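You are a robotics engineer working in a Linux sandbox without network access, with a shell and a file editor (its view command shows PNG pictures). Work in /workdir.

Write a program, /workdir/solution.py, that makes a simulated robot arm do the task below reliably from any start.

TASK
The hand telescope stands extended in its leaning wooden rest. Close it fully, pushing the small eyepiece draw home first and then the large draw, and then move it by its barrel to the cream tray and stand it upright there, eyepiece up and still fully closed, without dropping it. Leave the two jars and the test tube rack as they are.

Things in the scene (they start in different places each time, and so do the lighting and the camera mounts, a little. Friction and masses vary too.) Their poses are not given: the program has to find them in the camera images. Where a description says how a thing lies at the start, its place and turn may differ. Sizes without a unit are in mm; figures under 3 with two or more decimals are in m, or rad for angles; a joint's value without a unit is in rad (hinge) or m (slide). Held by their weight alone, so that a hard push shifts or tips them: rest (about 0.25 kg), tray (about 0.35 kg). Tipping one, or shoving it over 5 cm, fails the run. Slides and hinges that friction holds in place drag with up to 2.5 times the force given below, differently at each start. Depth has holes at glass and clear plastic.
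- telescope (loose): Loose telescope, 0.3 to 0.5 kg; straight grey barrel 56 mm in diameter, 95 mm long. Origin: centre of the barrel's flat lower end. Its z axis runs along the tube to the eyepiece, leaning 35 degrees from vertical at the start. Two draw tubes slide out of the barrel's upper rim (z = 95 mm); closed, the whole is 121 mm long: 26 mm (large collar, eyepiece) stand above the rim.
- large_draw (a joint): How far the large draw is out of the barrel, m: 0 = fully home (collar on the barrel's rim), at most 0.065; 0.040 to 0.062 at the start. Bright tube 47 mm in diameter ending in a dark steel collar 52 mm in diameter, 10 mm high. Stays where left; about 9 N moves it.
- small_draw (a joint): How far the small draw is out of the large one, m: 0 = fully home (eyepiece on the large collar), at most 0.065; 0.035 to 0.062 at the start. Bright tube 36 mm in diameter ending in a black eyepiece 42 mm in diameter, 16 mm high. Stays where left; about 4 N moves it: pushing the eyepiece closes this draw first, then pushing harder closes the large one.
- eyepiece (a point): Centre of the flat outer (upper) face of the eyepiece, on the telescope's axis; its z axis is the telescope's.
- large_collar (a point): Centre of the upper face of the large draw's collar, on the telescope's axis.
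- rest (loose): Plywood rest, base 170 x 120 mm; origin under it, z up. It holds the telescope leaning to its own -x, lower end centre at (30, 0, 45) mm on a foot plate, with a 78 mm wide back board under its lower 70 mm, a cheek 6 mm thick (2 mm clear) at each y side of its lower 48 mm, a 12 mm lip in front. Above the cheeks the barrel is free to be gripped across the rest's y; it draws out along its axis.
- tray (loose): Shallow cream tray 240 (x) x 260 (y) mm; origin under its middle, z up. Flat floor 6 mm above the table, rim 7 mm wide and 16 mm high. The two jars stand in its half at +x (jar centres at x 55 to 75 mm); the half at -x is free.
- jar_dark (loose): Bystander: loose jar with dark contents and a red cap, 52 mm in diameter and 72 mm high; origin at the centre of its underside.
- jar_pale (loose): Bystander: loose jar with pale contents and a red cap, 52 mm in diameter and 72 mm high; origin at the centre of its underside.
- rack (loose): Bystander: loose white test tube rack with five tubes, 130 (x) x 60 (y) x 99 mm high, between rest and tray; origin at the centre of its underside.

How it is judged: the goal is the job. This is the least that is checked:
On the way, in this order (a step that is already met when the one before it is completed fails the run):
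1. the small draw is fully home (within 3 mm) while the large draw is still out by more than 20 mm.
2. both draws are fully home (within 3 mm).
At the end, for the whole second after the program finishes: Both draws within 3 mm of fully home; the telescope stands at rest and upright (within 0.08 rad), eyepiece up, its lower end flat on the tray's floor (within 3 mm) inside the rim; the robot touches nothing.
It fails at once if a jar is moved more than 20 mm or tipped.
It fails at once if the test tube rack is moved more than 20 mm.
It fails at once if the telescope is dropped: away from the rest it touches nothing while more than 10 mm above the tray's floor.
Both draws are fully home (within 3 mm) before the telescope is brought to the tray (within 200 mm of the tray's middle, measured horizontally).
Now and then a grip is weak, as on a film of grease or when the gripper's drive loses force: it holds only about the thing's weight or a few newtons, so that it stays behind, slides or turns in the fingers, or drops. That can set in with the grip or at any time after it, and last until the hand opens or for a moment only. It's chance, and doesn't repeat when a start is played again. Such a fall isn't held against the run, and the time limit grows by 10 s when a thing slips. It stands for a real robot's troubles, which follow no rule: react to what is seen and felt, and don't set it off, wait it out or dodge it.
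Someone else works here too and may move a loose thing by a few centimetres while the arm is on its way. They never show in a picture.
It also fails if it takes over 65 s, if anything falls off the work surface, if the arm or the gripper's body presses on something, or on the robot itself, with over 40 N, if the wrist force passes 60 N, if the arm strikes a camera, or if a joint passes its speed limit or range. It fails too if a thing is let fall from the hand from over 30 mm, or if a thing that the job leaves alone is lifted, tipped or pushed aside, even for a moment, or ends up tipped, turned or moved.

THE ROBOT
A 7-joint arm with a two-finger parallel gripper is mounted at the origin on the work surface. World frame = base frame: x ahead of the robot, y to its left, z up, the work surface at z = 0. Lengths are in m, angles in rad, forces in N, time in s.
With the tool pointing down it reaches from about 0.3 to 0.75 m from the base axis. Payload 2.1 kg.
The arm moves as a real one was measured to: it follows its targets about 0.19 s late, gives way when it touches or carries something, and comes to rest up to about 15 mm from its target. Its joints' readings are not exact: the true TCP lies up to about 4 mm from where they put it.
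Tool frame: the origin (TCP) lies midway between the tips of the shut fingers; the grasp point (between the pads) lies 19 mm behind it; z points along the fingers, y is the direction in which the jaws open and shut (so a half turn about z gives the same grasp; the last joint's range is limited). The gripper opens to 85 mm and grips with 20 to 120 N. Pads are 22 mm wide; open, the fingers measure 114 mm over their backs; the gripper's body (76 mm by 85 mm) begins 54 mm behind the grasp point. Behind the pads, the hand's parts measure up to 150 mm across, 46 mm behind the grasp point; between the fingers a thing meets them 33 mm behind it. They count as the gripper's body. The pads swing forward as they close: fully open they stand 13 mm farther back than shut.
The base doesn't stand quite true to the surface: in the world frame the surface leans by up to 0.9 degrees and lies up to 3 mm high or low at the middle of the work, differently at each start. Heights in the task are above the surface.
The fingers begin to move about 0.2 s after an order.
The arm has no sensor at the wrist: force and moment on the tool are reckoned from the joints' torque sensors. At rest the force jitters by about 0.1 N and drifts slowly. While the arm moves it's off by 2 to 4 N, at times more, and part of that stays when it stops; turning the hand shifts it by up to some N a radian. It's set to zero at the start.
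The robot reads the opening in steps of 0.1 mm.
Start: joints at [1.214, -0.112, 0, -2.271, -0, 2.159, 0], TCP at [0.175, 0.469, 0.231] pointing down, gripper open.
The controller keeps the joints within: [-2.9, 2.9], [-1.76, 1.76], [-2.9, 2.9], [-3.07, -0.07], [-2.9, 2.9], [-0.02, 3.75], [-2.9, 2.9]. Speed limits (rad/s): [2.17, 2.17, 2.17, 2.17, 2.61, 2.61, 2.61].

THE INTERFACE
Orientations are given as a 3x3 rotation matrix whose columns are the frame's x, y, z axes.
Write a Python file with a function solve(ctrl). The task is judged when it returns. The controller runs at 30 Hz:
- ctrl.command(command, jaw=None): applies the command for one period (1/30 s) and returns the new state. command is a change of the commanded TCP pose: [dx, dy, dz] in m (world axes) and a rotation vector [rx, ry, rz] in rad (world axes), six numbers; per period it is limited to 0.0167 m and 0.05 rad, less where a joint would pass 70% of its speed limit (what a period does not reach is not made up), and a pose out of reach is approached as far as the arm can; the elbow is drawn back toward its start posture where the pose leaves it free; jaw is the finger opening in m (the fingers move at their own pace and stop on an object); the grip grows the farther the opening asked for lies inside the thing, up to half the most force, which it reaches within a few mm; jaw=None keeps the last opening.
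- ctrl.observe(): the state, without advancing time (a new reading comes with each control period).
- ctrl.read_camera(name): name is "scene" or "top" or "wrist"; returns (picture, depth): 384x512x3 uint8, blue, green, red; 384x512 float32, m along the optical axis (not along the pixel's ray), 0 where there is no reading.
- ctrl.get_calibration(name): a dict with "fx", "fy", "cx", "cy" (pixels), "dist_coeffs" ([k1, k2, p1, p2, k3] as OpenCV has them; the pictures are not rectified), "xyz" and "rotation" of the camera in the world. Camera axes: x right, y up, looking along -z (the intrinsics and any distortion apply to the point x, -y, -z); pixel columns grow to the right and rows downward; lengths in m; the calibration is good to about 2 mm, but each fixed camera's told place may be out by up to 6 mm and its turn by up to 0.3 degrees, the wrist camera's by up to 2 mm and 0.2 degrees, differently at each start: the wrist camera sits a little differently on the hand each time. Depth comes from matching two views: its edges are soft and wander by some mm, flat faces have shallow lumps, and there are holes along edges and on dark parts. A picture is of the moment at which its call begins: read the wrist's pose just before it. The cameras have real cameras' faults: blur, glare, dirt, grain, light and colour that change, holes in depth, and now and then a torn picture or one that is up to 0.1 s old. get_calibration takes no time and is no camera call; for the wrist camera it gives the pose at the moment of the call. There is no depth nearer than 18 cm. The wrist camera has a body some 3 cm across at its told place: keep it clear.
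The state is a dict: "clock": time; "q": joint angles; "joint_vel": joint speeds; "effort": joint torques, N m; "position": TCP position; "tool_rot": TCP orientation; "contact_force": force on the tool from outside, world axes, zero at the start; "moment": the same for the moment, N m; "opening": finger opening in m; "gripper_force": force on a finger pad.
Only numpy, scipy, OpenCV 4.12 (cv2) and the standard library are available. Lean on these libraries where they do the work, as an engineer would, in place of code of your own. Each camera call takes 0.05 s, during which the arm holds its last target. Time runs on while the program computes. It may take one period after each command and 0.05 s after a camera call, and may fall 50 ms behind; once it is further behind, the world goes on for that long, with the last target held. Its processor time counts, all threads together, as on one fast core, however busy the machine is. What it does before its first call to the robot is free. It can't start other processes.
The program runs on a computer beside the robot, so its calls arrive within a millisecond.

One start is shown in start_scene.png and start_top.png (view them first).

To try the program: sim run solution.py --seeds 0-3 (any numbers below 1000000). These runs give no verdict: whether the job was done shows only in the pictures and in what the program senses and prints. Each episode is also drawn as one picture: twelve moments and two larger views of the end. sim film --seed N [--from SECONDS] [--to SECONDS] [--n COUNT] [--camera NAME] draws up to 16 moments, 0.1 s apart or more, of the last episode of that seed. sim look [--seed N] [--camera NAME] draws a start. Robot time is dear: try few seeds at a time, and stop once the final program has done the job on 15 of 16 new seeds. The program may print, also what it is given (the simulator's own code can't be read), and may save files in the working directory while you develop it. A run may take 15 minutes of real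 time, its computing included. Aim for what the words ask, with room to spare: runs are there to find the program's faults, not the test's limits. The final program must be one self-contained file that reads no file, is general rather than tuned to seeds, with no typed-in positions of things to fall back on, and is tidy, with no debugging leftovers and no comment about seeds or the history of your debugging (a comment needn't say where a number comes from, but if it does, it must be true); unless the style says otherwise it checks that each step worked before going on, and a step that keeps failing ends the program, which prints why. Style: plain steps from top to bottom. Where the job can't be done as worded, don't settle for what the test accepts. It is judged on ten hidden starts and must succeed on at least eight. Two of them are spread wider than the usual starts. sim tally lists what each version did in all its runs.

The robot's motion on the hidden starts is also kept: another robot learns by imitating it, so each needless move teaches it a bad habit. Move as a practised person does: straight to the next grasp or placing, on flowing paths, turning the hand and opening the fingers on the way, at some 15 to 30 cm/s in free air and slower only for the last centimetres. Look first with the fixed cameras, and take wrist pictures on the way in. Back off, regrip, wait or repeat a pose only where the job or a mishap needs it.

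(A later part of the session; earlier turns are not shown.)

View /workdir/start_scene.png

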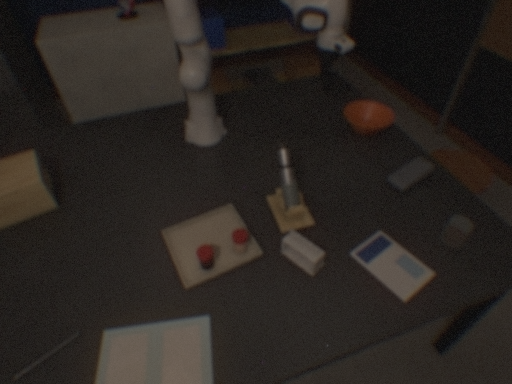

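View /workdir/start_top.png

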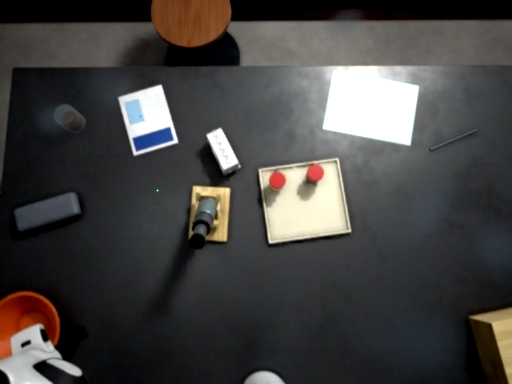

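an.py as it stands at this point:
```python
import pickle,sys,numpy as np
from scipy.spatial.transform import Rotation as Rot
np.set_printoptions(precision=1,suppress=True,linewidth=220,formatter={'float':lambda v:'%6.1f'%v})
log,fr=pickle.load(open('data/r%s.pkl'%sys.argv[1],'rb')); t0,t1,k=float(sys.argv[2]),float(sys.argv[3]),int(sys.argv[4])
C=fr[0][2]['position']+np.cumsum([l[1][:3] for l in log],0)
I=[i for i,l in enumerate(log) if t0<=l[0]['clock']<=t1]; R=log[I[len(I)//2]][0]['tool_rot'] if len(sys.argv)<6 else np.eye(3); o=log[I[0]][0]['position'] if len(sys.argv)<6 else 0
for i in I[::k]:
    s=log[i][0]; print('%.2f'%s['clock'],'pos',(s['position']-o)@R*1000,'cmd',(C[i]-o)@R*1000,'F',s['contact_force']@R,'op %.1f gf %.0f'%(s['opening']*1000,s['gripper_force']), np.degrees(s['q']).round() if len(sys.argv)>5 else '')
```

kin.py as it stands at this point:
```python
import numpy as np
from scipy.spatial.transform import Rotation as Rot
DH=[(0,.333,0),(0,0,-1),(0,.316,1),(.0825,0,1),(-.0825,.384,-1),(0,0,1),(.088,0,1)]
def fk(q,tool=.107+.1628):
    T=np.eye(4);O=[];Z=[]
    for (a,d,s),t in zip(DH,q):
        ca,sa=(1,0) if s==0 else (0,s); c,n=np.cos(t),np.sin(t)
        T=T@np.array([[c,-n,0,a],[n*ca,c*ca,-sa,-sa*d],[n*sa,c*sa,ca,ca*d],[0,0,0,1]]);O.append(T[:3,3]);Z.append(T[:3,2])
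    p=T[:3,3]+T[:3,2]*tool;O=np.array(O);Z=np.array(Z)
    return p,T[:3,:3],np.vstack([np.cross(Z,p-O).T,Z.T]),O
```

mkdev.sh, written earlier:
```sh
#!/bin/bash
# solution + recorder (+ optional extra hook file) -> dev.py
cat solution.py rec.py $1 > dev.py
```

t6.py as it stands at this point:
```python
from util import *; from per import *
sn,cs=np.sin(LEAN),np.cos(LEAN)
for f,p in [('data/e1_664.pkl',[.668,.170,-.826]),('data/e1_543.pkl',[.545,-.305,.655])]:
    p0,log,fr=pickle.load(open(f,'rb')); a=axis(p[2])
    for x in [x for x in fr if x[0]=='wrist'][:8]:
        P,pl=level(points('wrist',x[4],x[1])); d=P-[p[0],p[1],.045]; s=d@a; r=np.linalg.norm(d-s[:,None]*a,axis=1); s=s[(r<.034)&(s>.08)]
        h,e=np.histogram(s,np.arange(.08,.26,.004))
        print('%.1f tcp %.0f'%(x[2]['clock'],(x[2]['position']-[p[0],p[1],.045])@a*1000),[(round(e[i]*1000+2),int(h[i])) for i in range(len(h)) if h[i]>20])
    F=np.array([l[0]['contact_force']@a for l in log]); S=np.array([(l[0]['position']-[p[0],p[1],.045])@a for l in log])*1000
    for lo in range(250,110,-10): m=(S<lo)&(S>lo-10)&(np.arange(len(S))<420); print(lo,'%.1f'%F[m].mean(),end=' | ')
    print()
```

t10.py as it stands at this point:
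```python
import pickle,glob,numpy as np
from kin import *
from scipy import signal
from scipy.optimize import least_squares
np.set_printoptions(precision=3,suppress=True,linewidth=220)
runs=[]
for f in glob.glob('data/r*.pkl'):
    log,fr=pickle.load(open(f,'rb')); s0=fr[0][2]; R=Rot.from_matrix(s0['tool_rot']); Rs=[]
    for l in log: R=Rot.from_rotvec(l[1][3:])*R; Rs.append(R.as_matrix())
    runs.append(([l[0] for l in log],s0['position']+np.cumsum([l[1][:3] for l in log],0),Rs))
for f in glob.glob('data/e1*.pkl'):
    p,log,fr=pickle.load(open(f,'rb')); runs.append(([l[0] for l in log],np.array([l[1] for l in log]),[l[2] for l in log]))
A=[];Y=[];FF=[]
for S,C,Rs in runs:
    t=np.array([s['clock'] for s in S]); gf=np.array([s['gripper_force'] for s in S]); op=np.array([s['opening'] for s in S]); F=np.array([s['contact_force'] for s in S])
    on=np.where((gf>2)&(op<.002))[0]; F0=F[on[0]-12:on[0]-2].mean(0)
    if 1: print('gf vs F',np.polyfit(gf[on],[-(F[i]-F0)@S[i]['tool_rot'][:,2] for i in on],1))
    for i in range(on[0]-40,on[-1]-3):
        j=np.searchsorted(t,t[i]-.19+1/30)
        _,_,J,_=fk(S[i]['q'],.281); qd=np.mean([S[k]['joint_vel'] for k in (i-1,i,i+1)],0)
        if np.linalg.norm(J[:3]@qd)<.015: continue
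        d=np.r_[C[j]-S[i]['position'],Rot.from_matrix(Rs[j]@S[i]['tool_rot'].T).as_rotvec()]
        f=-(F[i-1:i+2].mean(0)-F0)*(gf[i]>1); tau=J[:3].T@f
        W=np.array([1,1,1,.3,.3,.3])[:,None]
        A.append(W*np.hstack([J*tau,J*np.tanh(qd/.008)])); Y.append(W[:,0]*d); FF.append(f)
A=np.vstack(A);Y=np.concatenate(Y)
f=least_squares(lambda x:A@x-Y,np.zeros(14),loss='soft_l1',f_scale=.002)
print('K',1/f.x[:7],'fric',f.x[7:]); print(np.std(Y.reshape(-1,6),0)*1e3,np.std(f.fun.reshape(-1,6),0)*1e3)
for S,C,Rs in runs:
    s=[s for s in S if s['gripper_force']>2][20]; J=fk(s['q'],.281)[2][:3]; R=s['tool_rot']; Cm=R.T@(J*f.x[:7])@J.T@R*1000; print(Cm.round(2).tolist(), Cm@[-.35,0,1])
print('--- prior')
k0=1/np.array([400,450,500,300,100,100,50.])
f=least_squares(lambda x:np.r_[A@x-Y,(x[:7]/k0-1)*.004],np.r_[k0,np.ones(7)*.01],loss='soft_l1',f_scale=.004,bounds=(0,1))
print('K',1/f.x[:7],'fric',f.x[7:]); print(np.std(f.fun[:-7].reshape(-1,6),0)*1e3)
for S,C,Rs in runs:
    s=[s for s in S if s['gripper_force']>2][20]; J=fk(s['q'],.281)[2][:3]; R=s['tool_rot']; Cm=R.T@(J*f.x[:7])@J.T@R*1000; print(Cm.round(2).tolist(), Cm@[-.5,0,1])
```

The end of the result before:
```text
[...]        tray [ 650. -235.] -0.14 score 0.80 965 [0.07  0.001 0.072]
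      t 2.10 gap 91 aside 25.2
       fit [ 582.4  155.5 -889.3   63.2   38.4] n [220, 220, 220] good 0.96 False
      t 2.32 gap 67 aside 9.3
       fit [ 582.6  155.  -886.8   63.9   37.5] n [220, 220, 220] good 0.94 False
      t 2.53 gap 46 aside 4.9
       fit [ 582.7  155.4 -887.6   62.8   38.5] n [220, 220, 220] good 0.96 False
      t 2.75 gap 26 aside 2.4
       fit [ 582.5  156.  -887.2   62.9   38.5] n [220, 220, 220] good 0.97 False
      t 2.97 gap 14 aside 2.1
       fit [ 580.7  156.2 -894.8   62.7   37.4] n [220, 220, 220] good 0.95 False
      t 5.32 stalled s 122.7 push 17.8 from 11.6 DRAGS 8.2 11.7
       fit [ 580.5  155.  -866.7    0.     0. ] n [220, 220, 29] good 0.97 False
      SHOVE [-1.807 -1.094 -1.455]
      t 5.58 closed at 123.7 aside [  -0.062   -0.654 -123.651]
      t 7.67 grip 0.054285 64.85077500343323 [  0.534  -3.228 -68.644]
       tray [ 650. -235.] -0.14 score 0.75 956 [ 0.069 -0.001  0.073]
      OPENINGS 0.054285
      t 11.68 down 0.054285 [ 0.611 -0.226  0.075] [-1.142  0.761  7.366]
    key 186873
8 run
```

```bash
cd /workdir; cat > t11.py <<'E'
import pickle,glob,numpy as np,cv2
np.set_printoptions(precision=1,suppress=True,linewidth=220)
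def show(S):
    X=np.array([s['position'] for s in S]); t=np.array([s['clock'] for s in S]); on=[i for i,s in enumerate(S) if s['gripper_force']>2 and s['opening']<.002]
    print(' '.join('%.0f:%.2f(%.0f)'%(np.linalg.norm(X[i]-X[on[0]])*1e3,2*np.mean([s['gripper_force'] for s in S[i-1:i+2]]),np.linalg.norm(X[i+1]-X[i-1])/(t[i+1]-t[i-1])*1e3) for i in on[:110:5]))
show([l[0] for l in pickle.load(open('data/e1_664.pkl','rb'))[1]]); show([l[0] for l in pickle.load(open('data/r997930.pkl','rb'))[0]])
ims=[]
for f in sorted(glob.glob('data/r*.pkl')):
    log,fr=pickle.load(open(f,'rb')); T=[x[3] for x in fr if x[0]=='scene']; g=[cv2.normalize(cv2.GaussianBlur(cv2.cvtColor(x,cv2.COLOR_BGR2GRAY),(3,3),0),None,0,400,cv2.NORM_MINMAX) for x in (T[0],T[1])]
    im=cv2.resize(np.dstack([g[1],g[1],g[0]])[120:320,110:400],None,fx=1.7,fy=1.7); cv2.putText(im,f[6:12],(5,20),0,.6,(0,255,255)); ims.append(im)
cv2.imwrite('w.png',np.vstack([np.hstack(ims[i:i+4]) for i in range(0,12,4)]))
E
python3 t11.py
cat > hook_depth.py <<'E'
def _solve(ctrl):
    arm = Arm(ctrl); scope = find_telescope(look_fixed(ctrl), arm.tcp); arm.state=ctrl.observe()
    scope = reach_eyepiece(arm, scope); push_home(arm, scope)
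    for i in range(8): arm.step(touching=True)
    arm.jaw=0.058
    scope = fit_rest(look(ctrl, "wrist"), scope._replace(large=0, small=0), 0.001)
    for i in range(45): arm.head_for(scope.at(CLOSED + 0.004), scope.tool, 0.1)
    for i in range(45): arm.head_for(scope.at(.085), scope.tool, 0.1)
    f0=arm.force()
    for i in range(100):
        arm.step(-0.02*scope.axis,touching=True); f=(arm.force()-f0)@scope.tool
        if i%4==0: print(((arm.tcp-scope.foot)@scope.tool*1000).round(1),f.round(1),arm.opening,round(arm.state['gripper_force'],1))
        if f[2]<-10: break
    look(ctrl,'wrist')
E
./mkdev.sh hook_depth.py; sim run dev.py --seeds 4 | grep -v fit
```

View /workdir/w.png

```text
0:4.30(26) 2:5.51(11) 5:7.82(17) 8:8.66(25) 13:8.88(39) 19:8.91(43) 25:8.90(42) 32:8.90(40) 40:8.82(32) 45:8.86(35) 51:8.90(41) 58:8.91(41) 65:9.22(38) 71:9.24(38) 79:9.21(33) 84:9.24(35) 91:9.29(41) 97:9.30(42) 104:9.29(40) 111:9.29(41) 115:12.53(12) 117:15.23(16)
0:4.66(27) 4:7.84(41) 14:8.97(56) 23:9.09(75) 38:9.06(68) 54:9.07(73) 65:9.07(71) 77:9.42(70) 88:9.57(67) 100:9.59(70) 111:12.82(54) 113:20.22(2)
seed 4: ran (10.52 s)
  peaks (forces smoothed over 0.04 s; joint_speed as a share of its limit): {'wrist_N': 25.39, 'joint_speed': 0.42}
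  printed:
      t 1.63 gap 92 aside 23.7
      t 1.85 gap 65 aside 11.8
      t 2.07 gap 47 aside 12.9
      t 2.28 gap 37 aside 8.8
      t 2.50 gap 30 aside 2.0
      t 2.72 gap 12 aside 1.1
      t 4.72 stalled s 123.8 push 24.4 from 11.6 DRAGS 6.3 11.7
    [  9.7  -4.5 -90.8] [ 0.2 -0.  -0.2] 0.057960000000000005 9.1
    [  9.7  -4.6 -90.6] [ 0.6 -0.1 -1.2] 0.057960000000000005 9.7
    [  9.9  -4.8 -90.4] [ 1.3 -0.9 -2.7] 0.057960000000000005 10.3
    [ 10.2  -5.1 -89.8] [ 1.5 -1.  -3.5] 0.057960000000000005 11.0
    [ 11.4  -5.7 -88.9] [ 1.6 -0.2 -4.3] 0.057960000000000005 11.8
    [ 12.7  -6.6 -87.6] [ 2.3  1.6 -5.5] 0.057960000000000005 11.4
    [ 14.2  -7.5 -86.3] [ 2.2  2.5 -7.1] 0.058065000000000005 11.3
    [ 15.8  -8.3 -85. ] [ 3.   2.8 -8.3] 0.058065000000000005 11.2
    [ 17.3  -9.3 -83.7] [ 3.3  2.4 -9.8] 0.058065000000000005 12.7
    key 170243
seed 4 drawn, picture: /workdir/pics/film_27_4.png
1 run
```

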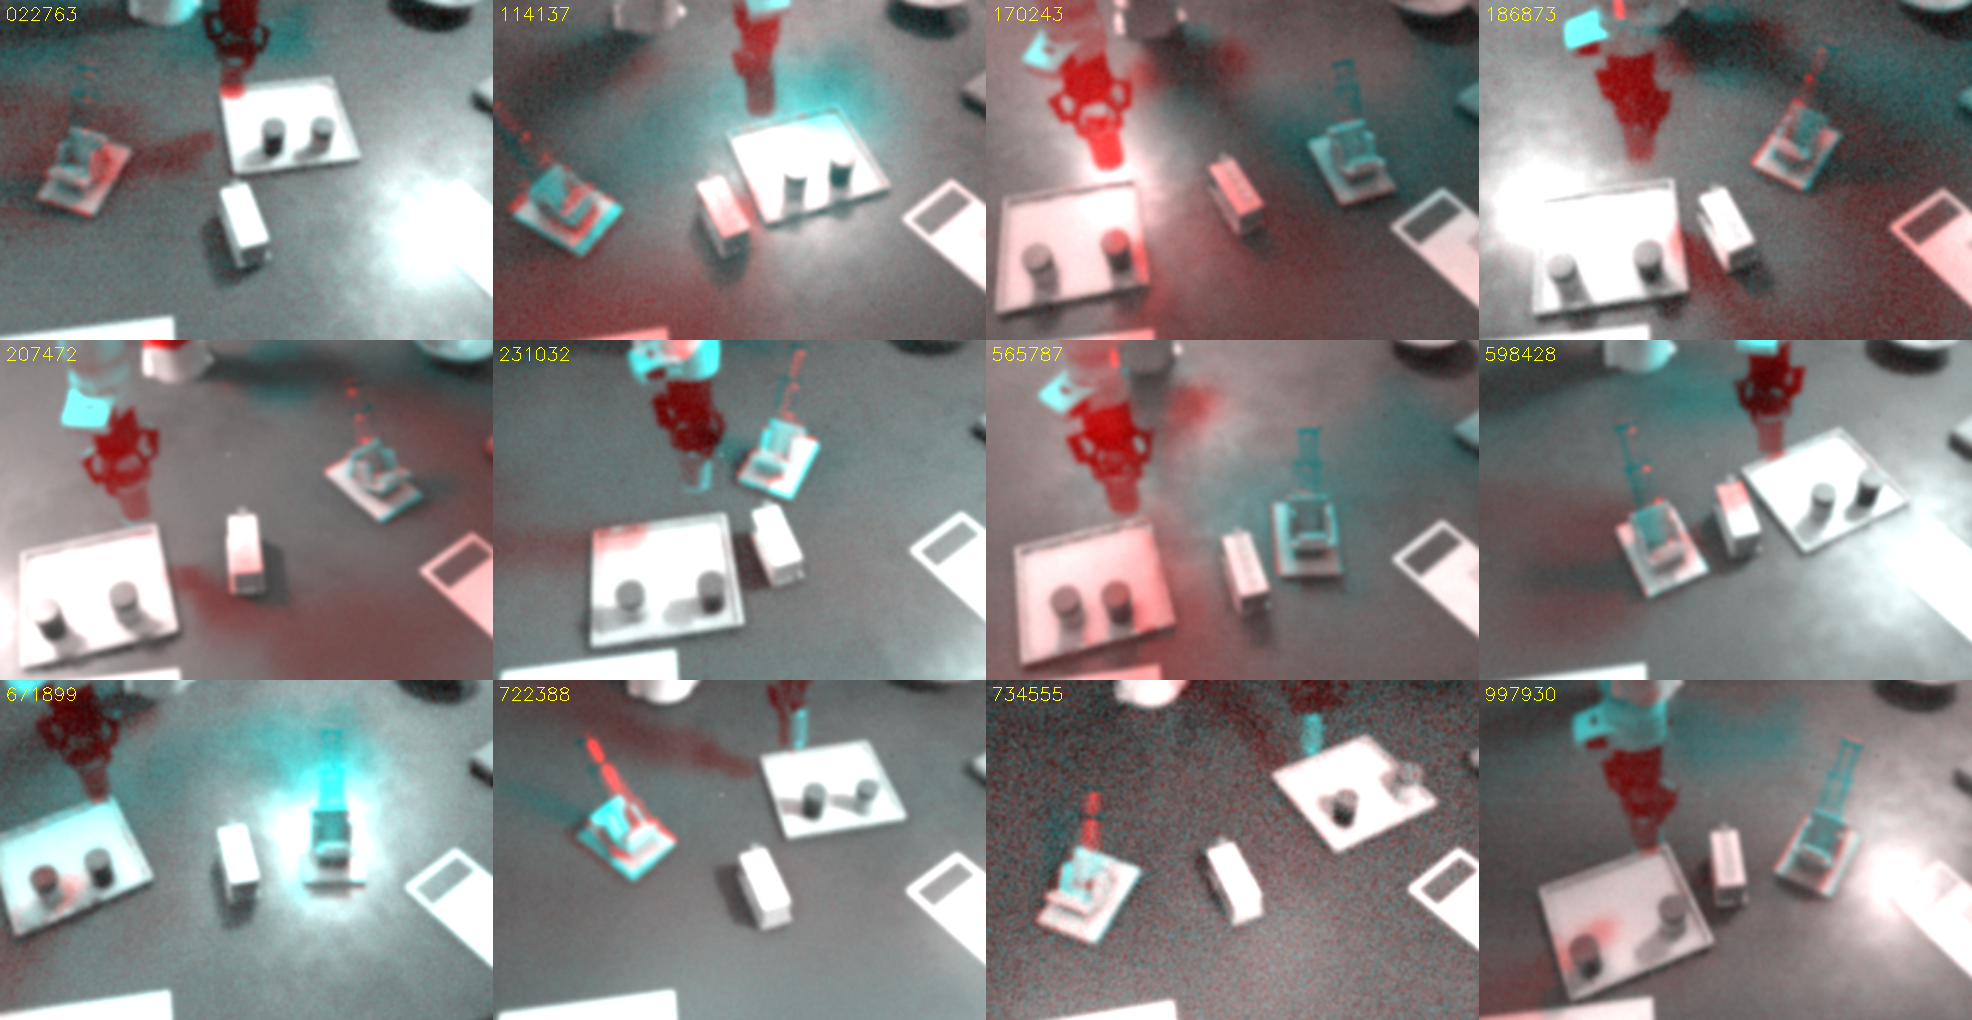

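```bash
cd /workdir; sed -i 's/arm.jaw=0.058/arm.jaw=0.08/; s/scope.at(.085), scope.tool, 0.1)/scope.at(.072), scope.tool, 0.1)\n    arm.jaw=0.0595\n    for i in range(30): arm.step()/' hook_depth.py; ./mkdev.sh hook_depth.py; sim run dev.py --seeds 4 | grep -v 'fit\|gap'; python3 an.py 207472 5 15.7 4 w | cut -c1-170
```

```text
seed 4: ran (12.72 s)
  peaks (forces smoothed over 0.04 s; joint_speed as a share of its limit): {'wrist_N': 17.31, 'joint_speed': 0.42}
  printed:
      t 4.72 stalled s 123.8 push 24.4 from 11.6 DRAGS 6.3 11.7
    [ -0.1  -0.2 -71.4] [-0.  -0.1  0.1] 0.059535000000000005 0.0
    [  0.2   0.3 -72.3] [ 0.2 -0.9 -0.9] 0.059535000000000005 0.0
    [  0.4   0.9 -72.2] [ 0.1 -1.  -1.2] 0.059535000000000005 0.0
    [  0.5   1.4 -72.2] [-0.4 -1.4 -1.4] 0.059535000000000005 0.3
    [  0.6   1.4 -72.1] [-0.1 -1.4 -1.8] 0.059535000000000005 0.2
    [  0.3   1.4 -71.6] [ 0.6 -1.3 -2.1] 0.059535000000000005 0.4
    [ -0.5   1.5 -70.6] [ 1.2 -1.2 -1.9] 0.059535000000000005 0.5
    [ -1.6   1.5 -69.3] [ 1.3 -1.7 -2.6] 0.059535000000000005 0.6
    [ -2.5   1.5 -67.4] [ 0.2 -2.5 -2.9] 0.059535000000000005 0.6
    [ -3.1   1.5 -65. ] [ 0.  -2.9 -3.9] 0.059535000000000005 0.6
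    [ -3.5   1.5 -62.4] [-0.7 -2.1 -5. ] 0.059535000000000005 0.6
    [ -3.7   1.5 -59.7] [-0.7 -1.9 -5.9] 0.059535000000000005 0.6
    [ -3.8   1.5 -57. ] [-0.7 -2.8 -4.6] 0.059535000000000005 0.6
    [ -3.7   2.  -54.2] [-1.6 -2.6 -4. ] 0.059535000000000005 0.0
    [ -3.8   2.2 -51.3] [-1.3 -3.6 -4.3] 0.059535000000000005 0.0
    [ -3.    1.6 -50.7] [-0.9 -3.1 -6.8] 0.059535000000000005 0.0
    [ -2.1   1.7 -50.1] [-0.9 -2.8 -8. ] 0.059535000000000005 0.0
    [ -0.8   1.6 -49.2] [-0.9 -2.6 -9.5] 0.059535000000000005 0.0
    key 170243
seed 4 drawn, picture: /workdir/pics/film_28_4.png
1 run
5.02 pos [ 521.1  280.7  143.7] cmd [ 522.8  283.7  140.8] F [  -7.8    4.2   13.0] op -0.0 gf 8 [  -1.0    9.0   22.0 -134.0 -106.0  176.0  106.0]
5.15 pos [ 521.7  281.2  144.2] cmd [ 523.9  284.4  154.3] F [  -4.1    4.9    2.5] op -0.0 gf 3 [  -1.0    9.0   22.0 -134.0 -106.0  176.0  107.0]
5.33 pos [ 521.0  283.9  144.4] cmd [ 524.1  284.1  157.1] F [  -3.5    5.7   -2.0] op 15.8 gf 1 [  -0.0    9.0   22.0 -134.0 -106.0  176.0  107.0]
5.47 pos [ 519.8  286.0  142.4] cmd [ 524.3  282.6  158.2] F [  -2.9    7.7   -1.9] op 35.8 gf 0 [   1.0   10.0   21.0 -134.0 -101.0  176.0  103.0]
5.60 pos [ 520.6  285.1  140.6] cmd [ 526.2  281.1  158.3] F [  -2.4    8.0   -5.1] op 55.7 gf 0 [   1.0   10.0   20.0 -135.0  -93.0  176.0   95.0]
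5.73 pos [ 522.3  281.9  139.2] cmd [ 533.9  282.5  149.1] F [  -2.9    6.8   -5.4] op 74.6 gf 0 [   2.0   10.0   19.0 -135.0  -89.0  176.0   91.0]
5.87 pos [ 523.4  278.8  135.3] cmd [ 543.0  285.4  137.7] F [  -3.9    5.5   -3.4] op 84.9 gf 0 [   3.0   10.0   18.0 -135.0  -89.0  176.0   91.0]
6.00 pos [ 527.2  278.8  127.1] cmd [ 552.2  289.1  126.9] F [  -4.6    4.4   -2.6] op 84.9 gf 0 [   4.0   12.0   17.0 -134.0  -89.0  176.0   91.0]
6.13 pos [ 534.9  281.4  116.3] cmd [ 558.7  292.3  121.2] F [  -1.3    5.0   -4.4] op 84.9 gf 0 [   5.0   14.0   16.0 -132.0  -91.0  175.0   93.0]
6.27 pos [ 542.9  285.3  106.2] cmd [ 563.0  294.7  118.5] F [  -3.6    6.3   -4.9] op 84.9 gf 0 [   6.0   17.0   15.0 -130.0  -92.0  175.0   94.0]
6.40 pos [ 549.2  289.2   99.8] cmd [ 565.1  295.8  118.5] F [  -2.7    6.6   -4.5] op 84.9 gf 0 [   7.0   19.0   14.0 -128.0  -93.0  175.0   94.0]
6.53 pos [ 553.2  292.0   97.5] cmd [ 565.4  295.7  120.0] F [  -2.7    5.2   -4.8] op 84.9 gf 0 [   7.0   19.0   14.0 -127.0  -93.0  175.0   94.0]
6.67 pos [ 555.1  293.1   98.0] cmd [ 564.6  294.9  121.8] F [  -3.3    5.1   -4.8] op 84.9 gf 0 [   8.0   20.0   13.0 -127.0  -93.0  175.0   94.0]
6.80 pos [ 555.8  293.4   98.2] cmd [ 563.4  293.8  123.4] F [  -2.8    5.1   -5.3] op 84.9 gf 0 [   8.0   20.0   13.0 -127.0  -93.0  175.0   94.0]
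6.93 pos [ 555.7  292.9   97.7] cmd [ 562.1  292.7  125.0] F [  -1.4    5.7   -5.9] op 84.9 gf 0 [   9.0   20.0   12.0 -127.0  -93.0  175.0   95.0]
7.07 pos [ 555.8  292.3   97.4] cmd [ 560.5  291.8  126.1] F [  -2.1    6.8   -5.9] op 84.9 gf 0 [   9.0   20.0   12.0 -127.0  -93.0  175.0   95.0]
7.20 pos [ 556.1  291.9   98.2] cmd [ 558.8  291.0  126.7] F [  -2.5    6.3   -5.7] op 84.9 gf 0 [   9.0   19.0   12.0 -127.0  -94.0  175.0   95.0]
7.33 pos [ 556.2  291.7   99.5] cmd [ 557.1  290.5  127.2] F [  -2.6    6.1   -6.2] op 84.9 gf 0 [  10.0   19.0   11.0 -127.0  -95.0  175.0   96.0]
7.47 pos [ 556.1  291.7  100.4] cmd [ 555.5  289.9  127.5] F [  -2.4    6.0   -5.0] op 84.9 gf 0 [  10.0   19.0   11.0 -127.0  -95.0  175.0   97.0]
7.60 pos [ 555.1  291.3  100.8] cmd [ 554.1  289.4  127.6] F [  -2.2    6.3   -3.9] op 84.9 gf 0 [  10.0   19.0   11.0 -127.0  -95.0  175.0   97.0]
7.73 pos [ 553.8  290.6  100.8] cmd [ 553.1  289.1  127.7] F [  -2.6    7.3   -3.6] op 84.9 gf 0 [  11.0   19.0   11.0 -127.0  -96.0  175.0   98.0]
7.87 pos [ 552.8  289.9  101.0] cmd [ 552.6  289.1  127.7] F [  -2.3    6.9   -3.6] op 77.3 gf 0 [  11.0   19.0   10.0 -127.0  -96.0  175.0   98.0]
8.00 pos [ 552.2  289.5  101.1] cmd [ 552.4  289.2  127.7] F [  -4.3    3.2    0.2] op 58.6 gf 3 [  11.0   18.0   10.0 -127.0  -96.0  175.0   98.0]
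8.13 pos [ 551.6  288.6  101.6] cmd [ 552.3  289.5  127.7] F [  -2.0    5.4   -0.7] op 54.3 gf 65 [  11.0   18.0   10.0 -128.0  -96.0  175.0   98.0]
8.27 pos [ 551.6  288.6  101.7] cmd [ 552.5  290.0  127.7] F [  -2.4    4.9   -3.8] op 54.3 gf 65 [  11.0   18.0   10.0 -128.0  -96.0  175.0   98.0]
8.40 pos [ 551.6  288.7  101.7] cmd [ 547.7  289.0  135.0] F [  -1.8    5.0   -4.7] op 54.3 gf 65 [  11.0   18.0   10.0 -128.0  -96.0  175.0   98.0]
8.53 pos [ 550.0  288.5  102.0] cmd [ 537.2  286.0  150.9] F [  -1.7    5.8   -7.1] op 54.3 gf 65 [  11.0   18.0   10.0 -128.0  -96.0  175.0   98.0]
8.67 pos [ 543.1  288.0  107.1] cmd [ 526.2  282.7  168.1] F [  -1.1    7.5   -9.7] op 54.3 gf 65 [  12.0   16.0   10.0 -130.0  -92.0  175.0   95.0]
8.80 pos [ 534.2  286.9  121.5] cmd [ 520.2  280.6  193.2] F [  -2.8    7.4   -8.8] op 54.3 gf 65 [  12.0   13.0   10.0 -133.0  -86.0  176.0   90.0]
8.93 pos [ 527.7  284.4  143.4] cmd [ 516.9  271.7  214.1] F [  -2.0    6.8   -8.6] op 54.3 gf 65 [  12.0    9.0   10.0 -136.0  -74.0  176.0   79.0]
9.07 pos [ 523.8  281.4  165.5] cmd [ 516.7  252.1  226.3] F [  -1.6    6.8   -7.0] op 54.3 gf 65 [  12.0    5.0   11.0 -140.0  -61.0  176.0   66.0]
9.20 pos [ 521.4  273.4  178.7] cmd [ 519.9  221.5  229.4] F [  -3.8    7.4   -7.4] op 54.3 gf 65 [  12.0    1.0   11.0 -143.0  -47.0  176.0   53.0]
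9.33 pos [ 521.2  256.3  182.6] cmd [ 524.5  186.5  229.2] F [  -5.3    9.4   -8.1] op 54.3 gf 65 [  13.0   -1.0   10.0 -145.0  -33.0  176.0   39.0]
9.47 pos [ 524.4  227.1  181.4] cmd [ 529.5  150.8  228.7] F [  -4.0    8.4   -8.8] op 54.3 gf 65 [  16.0   -2.0    6.0 -147.0  -20.0  175.0   25.0]
9.60 pos [ 529.3  190.1  179.5] cmd [ 534.6  115.6  228.1] F [  -0.9    8.2   -6.8] op 54.3 gf 64 [  18.0   -3.0    1.0 -148.0   -9.0  172.0   12.0]
9.73 pos [ 533.2  151.4  178.5] cmd [ 539.5   81.4  227.7] F [  -1.6    7.5   -8.1] op 54.3 gf 64 [  20.0   -4.0   -4.0 -148.0   -2.0  169.0    2.0]
9.87 pos [ 534.3  114.5  177.3] cmd [ 544.5   48.0  227.6] F [  -4.0    8.3   -8.6] op 54.3 gf 64 [  20.0   -5.0   -8.0 -147.0    2.0  166.0   -5.0]
10.00 pos [ 536.1   82.6  177.4] cmd [ 549.9   14.8  227.6] F [  -4.0    7.5   -8.3] op 54.3 gf 64 [  20.0   -5.0  -11.0 -146.0    4.0  162.0  -11.0]
10.13 pos [ 538.6   51.9  179.8] cmd [ 555.5  -18.5  227.5] F [  -4.3    6.8   -7.0] op 54.3 gf 64 [  18.0   -5.0  -14.0 -144.0    6.0  158.0  -16.0]
10.27 pos [ 541.7   19.8  183.6] cmd [ 561.1  -52.1  227.2] F [  -1.7    8.2   -5.1] op 54.3 gf 64 [  17.0   -5.0  -15.0 -142.0    7.0  154.0  -21.0]
10.40 pos [ 545.7  -13.4  185.7] cmd [ 566.7  -85.8  226.8] F [  -3.5    7.2   -6.0] op 54.3 gf 64 [  14.0   -4.0  -17.0 -139.0    8.0  151.0  -25.0]
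10.53 pos [ 550.5  -46.7  186.0] cmd [ 572.2 -119.4  226.3] F [  -3.0    7.5   -5.7] op 54.3 gf 64 [  12.0   -2.0  -18.0 -136.0    8.0  147.0  -29.0]
10.67 pos [ 555.8  -79.8  185.6] cmd [ 577.5 -152.9  226.0] F [  -3.1    8.1   -4.7] op 54.3 gf 64 [   9.0    1.0  -19.0 -132.0    9.0  144.0  -32.0]
10.80 pos [ 561.1 -112.6  185.1] cmd [ 582.5 -186.3  225.6] F [  -3.9    9.1   -6.2] op 54.3 gf 64 [   7.0    4.0  -19.0 -128.0    9.0  140.0  -35.0]
10.93 pos [ 566.3 -145.4  184.8] cmd [ 587.4 -219.6  225.4] F [  -4.2    6.6   -4.2] op 54.3 gf 64 [   4.0    7.0  -20.0 -124.0    9.0  137.0  -38.0]
11.07 pos [ 571.2 -178.2  184.8] cmd [ 592.2 -252.9  225.2] F [  -2.9    7.0   -5.5] op 54.3 gf 64 [   1.0   10.0  -20.0 -119.0    9.0  134.0  -40.0]
11.35 pos [ 581.1 -241.7  183.7] cmd [ 597.9 -294.0  217.5] F [  -1.9    5.4   -3.9] op 54.3 gf 64 [  -5.0   17.0  -20.0 -109.0    9.0  128.0  -45.0]
11.48 pos [ 584.4 -256.1  179.7] cmd [ 600.2 -310.1  202.7] F [  -1.8    7.9   -5.5] op 54.3 gf 64 [  -6.0   19.0  -20.0 -107.0    9.0  127.0  -46.0]
11.62 pos [ 587.3 -274.7  169.7] cmd [ 600.8 -316.8  178.4] F [  -0.7    7.0   -2.9] op 54.3 gf 64 [  -8.0   22.0  -19.0 -104.0   10.0  127.0  -48.0]
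11.75 pos [ 585.7 -286.8  149.8] cmd [ 601.1 -319.1  151.5] F [  -3.3    6.4   -2.4] op 54.3 gf 64 [ -10.0   25.0  -18.0 -103.0   10.0  127.0  -49.0]
11.88 pos [ 584.6 -290.4  122.9] cmd [ 602.0 -320.6  130.0] F [  -2.8    6.3   -3.1] op 54.3 gf 64 [ -12.0   27.0  -17.0 -102.0   10.0  128.0  -49.0]
12.02 pos [ 585.6 -290.3   96.2] cmd [ 602.8 -321.3  118.5] F [  -3.0    6.2   -4.7] op 54.3 gf 64 [ -13.0   30.0  -15.0 -102.0   10.0  130.0  -49.0]
12.15 pos [ 587.1 -289.6   77.1] cmd [ 602.8 -321.1  112.0] F [ -14.9   16.2   45.0] op 54.3 gf 72 [ -13.0   32.0  -14.0 -102.0   10.0  132.0  -49.0]
12.28 pos [ 591.6 -289.5   77.3] cmd [ 602.7 -321.0  105.4] F [  -3.4    9.1    3.4] op 54.3 gf 65 [ -14.0   32.0  -14.0 -101.0   10.0  132.0  -49.0]
12.42 pos [ 593.5 -289.8   77.1] cmd [ 602.7 -321.0   98.7] F [  -3.8    6.8    6.7] op 54.3 gf 65 [ -15.0   32.0  -13.0 -101.0   10.0  132.0  -49.0]
12.55 pos [ 594.8 -290.5   76.9] cmd [ 602.7 -321.0   92.1] F [  -4.5    7.5   10.1] op 54.3 gf 66 [ -15.0   32.0  -12.0 -101.0   10.0  133.0  -49.0]
12.68 pos [ 596.2 -291.0   76.8] cmd [ 602.7 -321.0   85.4] F [  -4.9    7.7   12.9] op 54.3 gf 66 [ -16.0   32.0  -11.0 -101.0   10.0  133.0  -49.0]
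12.82 pos [ 597.4 -291.3   76.6] cmd [ 602.7 -321.0   78.7] F [  -4.9    8.3   16.6] op 54.3 gf 67 [ -17.0   32.0  -11.0 -101.0   10.0  134.0  -49.0]
12.95 pos [ 599.7 -291.2   76.8] cmd [ 605.1 -305.8   95.5] F [  -4.6    6.4   10.2] op 54.3 gf 66 [ -17.0   32.0  -10.0 -101.0   10.0  134.0  -49.0]
13.08 pos [ 602.4 -286.6   74.7] cmd [ 605.1 -305.8   95.5] F [  -4.1    6.1   -0.2] op 62.5 gf 0 [ -18.0   32.0   -9.0 -102.0   10.0  135.0  -49.0]
13.22 pos [ 600.8 -278.3   65.0] cmd [ 604.0 -306.2   98.1] F [  -1.4    7.5   -2.5] op 80.7 gf 0 [ -18.0   33.0   -8.0 -102.0   10.0  135.0  -49.0]
13.35 pos [ 600.0 -275.6   60.7] cmd [ 602.9 -305.2  113.9] F [  -1.4    5.6   -1.5] op 84.9 gf 0 [ -18.0   33.0   -8.0 -102.0   10.0  136.0  -49.0]
13.48 pos [ 600.9 -277.6   65.1] cmd [ 603.1 -302.2  139.9] F [  -3.5    5.9   -2.7] op 84.9 gf 0 [ -18.0   33.0   -8.0 -102.0    9.0  136.0  -48.0]
13.62 pos [ 603.3 -277.8   81.7] cmd [ 602.8 -298.5  161.8] F [  -3.6    7.8   -1.2] op 84.9 gf 0 [ -18.0   31.0   -7.0 -102.0    8.0  134.0  -47.0]
13.75 pos [ 605.0 -274.8  107.7] cmd [ 601.8 -295.2  174.0] F [  -3.7    7.7   -1.0] op 84.9 gf 0 [ -18.0   29.0   -7.0 -102.0    6.0  132.0  -46.0]
13.88 pos [ 604.8 -271.0  130.1] cmd [ 600.7 -293.8  178.9] F [  -2.1    5.8   -1.2] op 84.9 gf 0 [ -18.0   27.0   -7.0 -102.0    6.0  129.0  -45.0]
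14.02 pos [ 603.5 -268.5  141.0] cmd [ 600.1 -294.5  179.5] F [  -1.1    7.8   -1.2] op 84.9 gf 0 [ -18.0   25.0   -7.0 -102.0    5.0  128.0  -44.0]
14.15 pos [ 602.1 -267.7  142.4] cmd [ 600.0 -295.7  178.8] F [  -2.0    7.1   -2.5] op 84.9 gf 0 [ -18.0   25.0   -7.0 -102.0    5.0  128.0  -44.0]
```

```bash
cd /workdir; cat > t12.py <<'E'
import pickle,glob,numpy as np
from kin import *
np.set_printoptions(precision=2,suppress=True,linewidth=220)
VL=np.array([2.17]*4+[2.61]*3)
runs=[]
for f in sorted(glob.glob('data/r*.pkl')):
    log,fr=pickle.load(open(f,'rb')); runs.append((fr[0][2]['q'],log))
    v=np.array([abs(l[0]['joint_vel'])/VL for l in log]); i,j=np.unravel_index(v.argmax(),v.shape); Q=np.array([l[0]['q'] for l in log])
    print(f,'max %.2f joint %d t %.1f'%(v.max(),j+1,log[i][0]['clock']),np.degrees(Q.min(0)).round(),np.degrees(Q.max(0)).round())
def sim(q0,log,g,W,lam):
    q=q0.copy(); out=[]
    for s,c,_ in log:
        P,R,J,_=fk(q,.281); P2=P+c[:3]; R2=Rot.from_rotvec(c[3:]).as_matrix()@R
        dq=(np.eye(7)-np.linalg.pinv(J)@J)@((q0-q)*W)*g
        for k in range(2):
            P,R,J,_=fk(q+dq,.281); e=np.r_[P2-P,Rot.from_matrix(R2@R.T).as_rotvec()]; dq=dq+J.T@np.linalg.solve(J@J.T+lam*np.eye(6),e)
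        q=q+dq/max(1,np.max(abs(dq)*30/VL/.7)); out.append(q)
    return np.array(out)
for name,W in (('all',np.ones(7)),('q3',np.eye(7)[2]),('q3q5',np.eye(7)[2]+np.eye(7)[4])):
  for g in (0,.005,.015,.04):
    E=[np.degrees(np.sqrt(np.mean((sim(q0,log[:330],g,W,1e-4)[:-6]-np.array([l[0]['q'] for l in log[6:330]]))**2))) for q0,log in runs[::2]]
    print(name,g,np.array(E))
E
OMP_NUM_THREADS=1 python3 t12.py
```

```text
data/r022763.pkl max 0.70 joint 5 t 8.7 [ -56.  -56.  -26. -168. -134.  124.   -0.] [  70.   13.   17. -130.    0.  182.  134.]
data/r114137.pkl max 0.39 joint 7 t 12.1 [ -51.  -16.  -56. -137.   -9.   99. -118.] [  70.   24.   26. -105.   49.  142.    0.]
data/r170243.pkl max 0.42 joint 7 t 1.0 [  26.  -19.  -21. -144.  -77.  124.   -0.] [  70.   28.    3. -119.    0.  174.   99.]
data/r186873.pkl max 0.53 joint 7 t 1.0 [ -13.  -10.  -23. -132.  -52.  107.   -0.] [ 70.  31.   3. -99.   9. 138. 124.]
data/r207472.pkl max 0.70 joint 5 t 9.2 [ -18.  -34.  -20. -160. -107.  124.  -49.] [  70.   33.   27. -101.   10.  180.  107.]
data/r231032.pkl max 0.60 joint 7 t 0.8 [  -9.  -24.  -18. -149.  -65.  105.   -0.] [  70.   31.   13. -100.    8.  144.  125.]
data/r565787.pkl max 0.48 joint 7 t 8.4 [ -19.  -16.  -15. -140.  -69.  123.   -8.] [ 70.  32.   0. -98.   7. 163.  98.]
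data/r598428.pkl max 0.71 joint 1 t 10.3 [  13.  -47. -135. -161.  -21.  124.  -45.] [ 124.   21.    0. -121.   23.  189.   15.]
data/r671899.pkl max 0.44 joint 7 t 1.0 [ -22.  -18.  -29. -140.  -72.  124.  -23.] [  70.   23.    0. -120.    9.  164.  102.]
data/r722388.pkl max 0.51 joint 5 t 7.5 [ -12.  -52.  -79. -158.   -8.  124. -124.] [  70.   13.   27. -130.   73.  159.    5.]
data/r734555.pkl max 0.67 joint 5 t 9.9 [ -29.  -35.  -11. -157.  -96.  124.    0.] [  70.   19.   19. -122.    0.  173.  108.]
data/r997930.pkl max 0.58 joint 7 t 0.8 [ -15.   -6.  -18. -130.  -42.  103.   -0.] [ 70.  31.   0. -96.   9. 137. 108.]
all 0 [13.2   3.56  3.53  2.87  2.78 11.61]
all 0.005 [ 9.69  6.49  5.83  8.17  8.8  18.47]
all 0.015 [ 8.84 18.98  9.15 15.   22.43 33.15]
all 0.04 [42.73 29.37 10.8  22.89 30.75 40.91]
q3 0 [13.2   3.56  3.53  2.87  2.78 11.61]
q3 0.005 [10.08  4.22  3.55  2.31  2.56  8.21]
q3 0.015 [6.56 4.97 4.29 3.04 3.35 4.76]
q3 0.04 [5.05 5.61 5.58 4.17 4.58 2.12]
q3q5 0 [13.2   3.56  3.53  2.87  2.78 11.61]
q3q5 0.005 [4.6  1.64 2.24 2.38 2.47 7.1 ]
q3q5 0.015 [41.96  3.3   1.83  2.37  2.8   2.87]
q3q5 0.04 [43.85 12.67 49.03  4.87  6.26  5.39]
```

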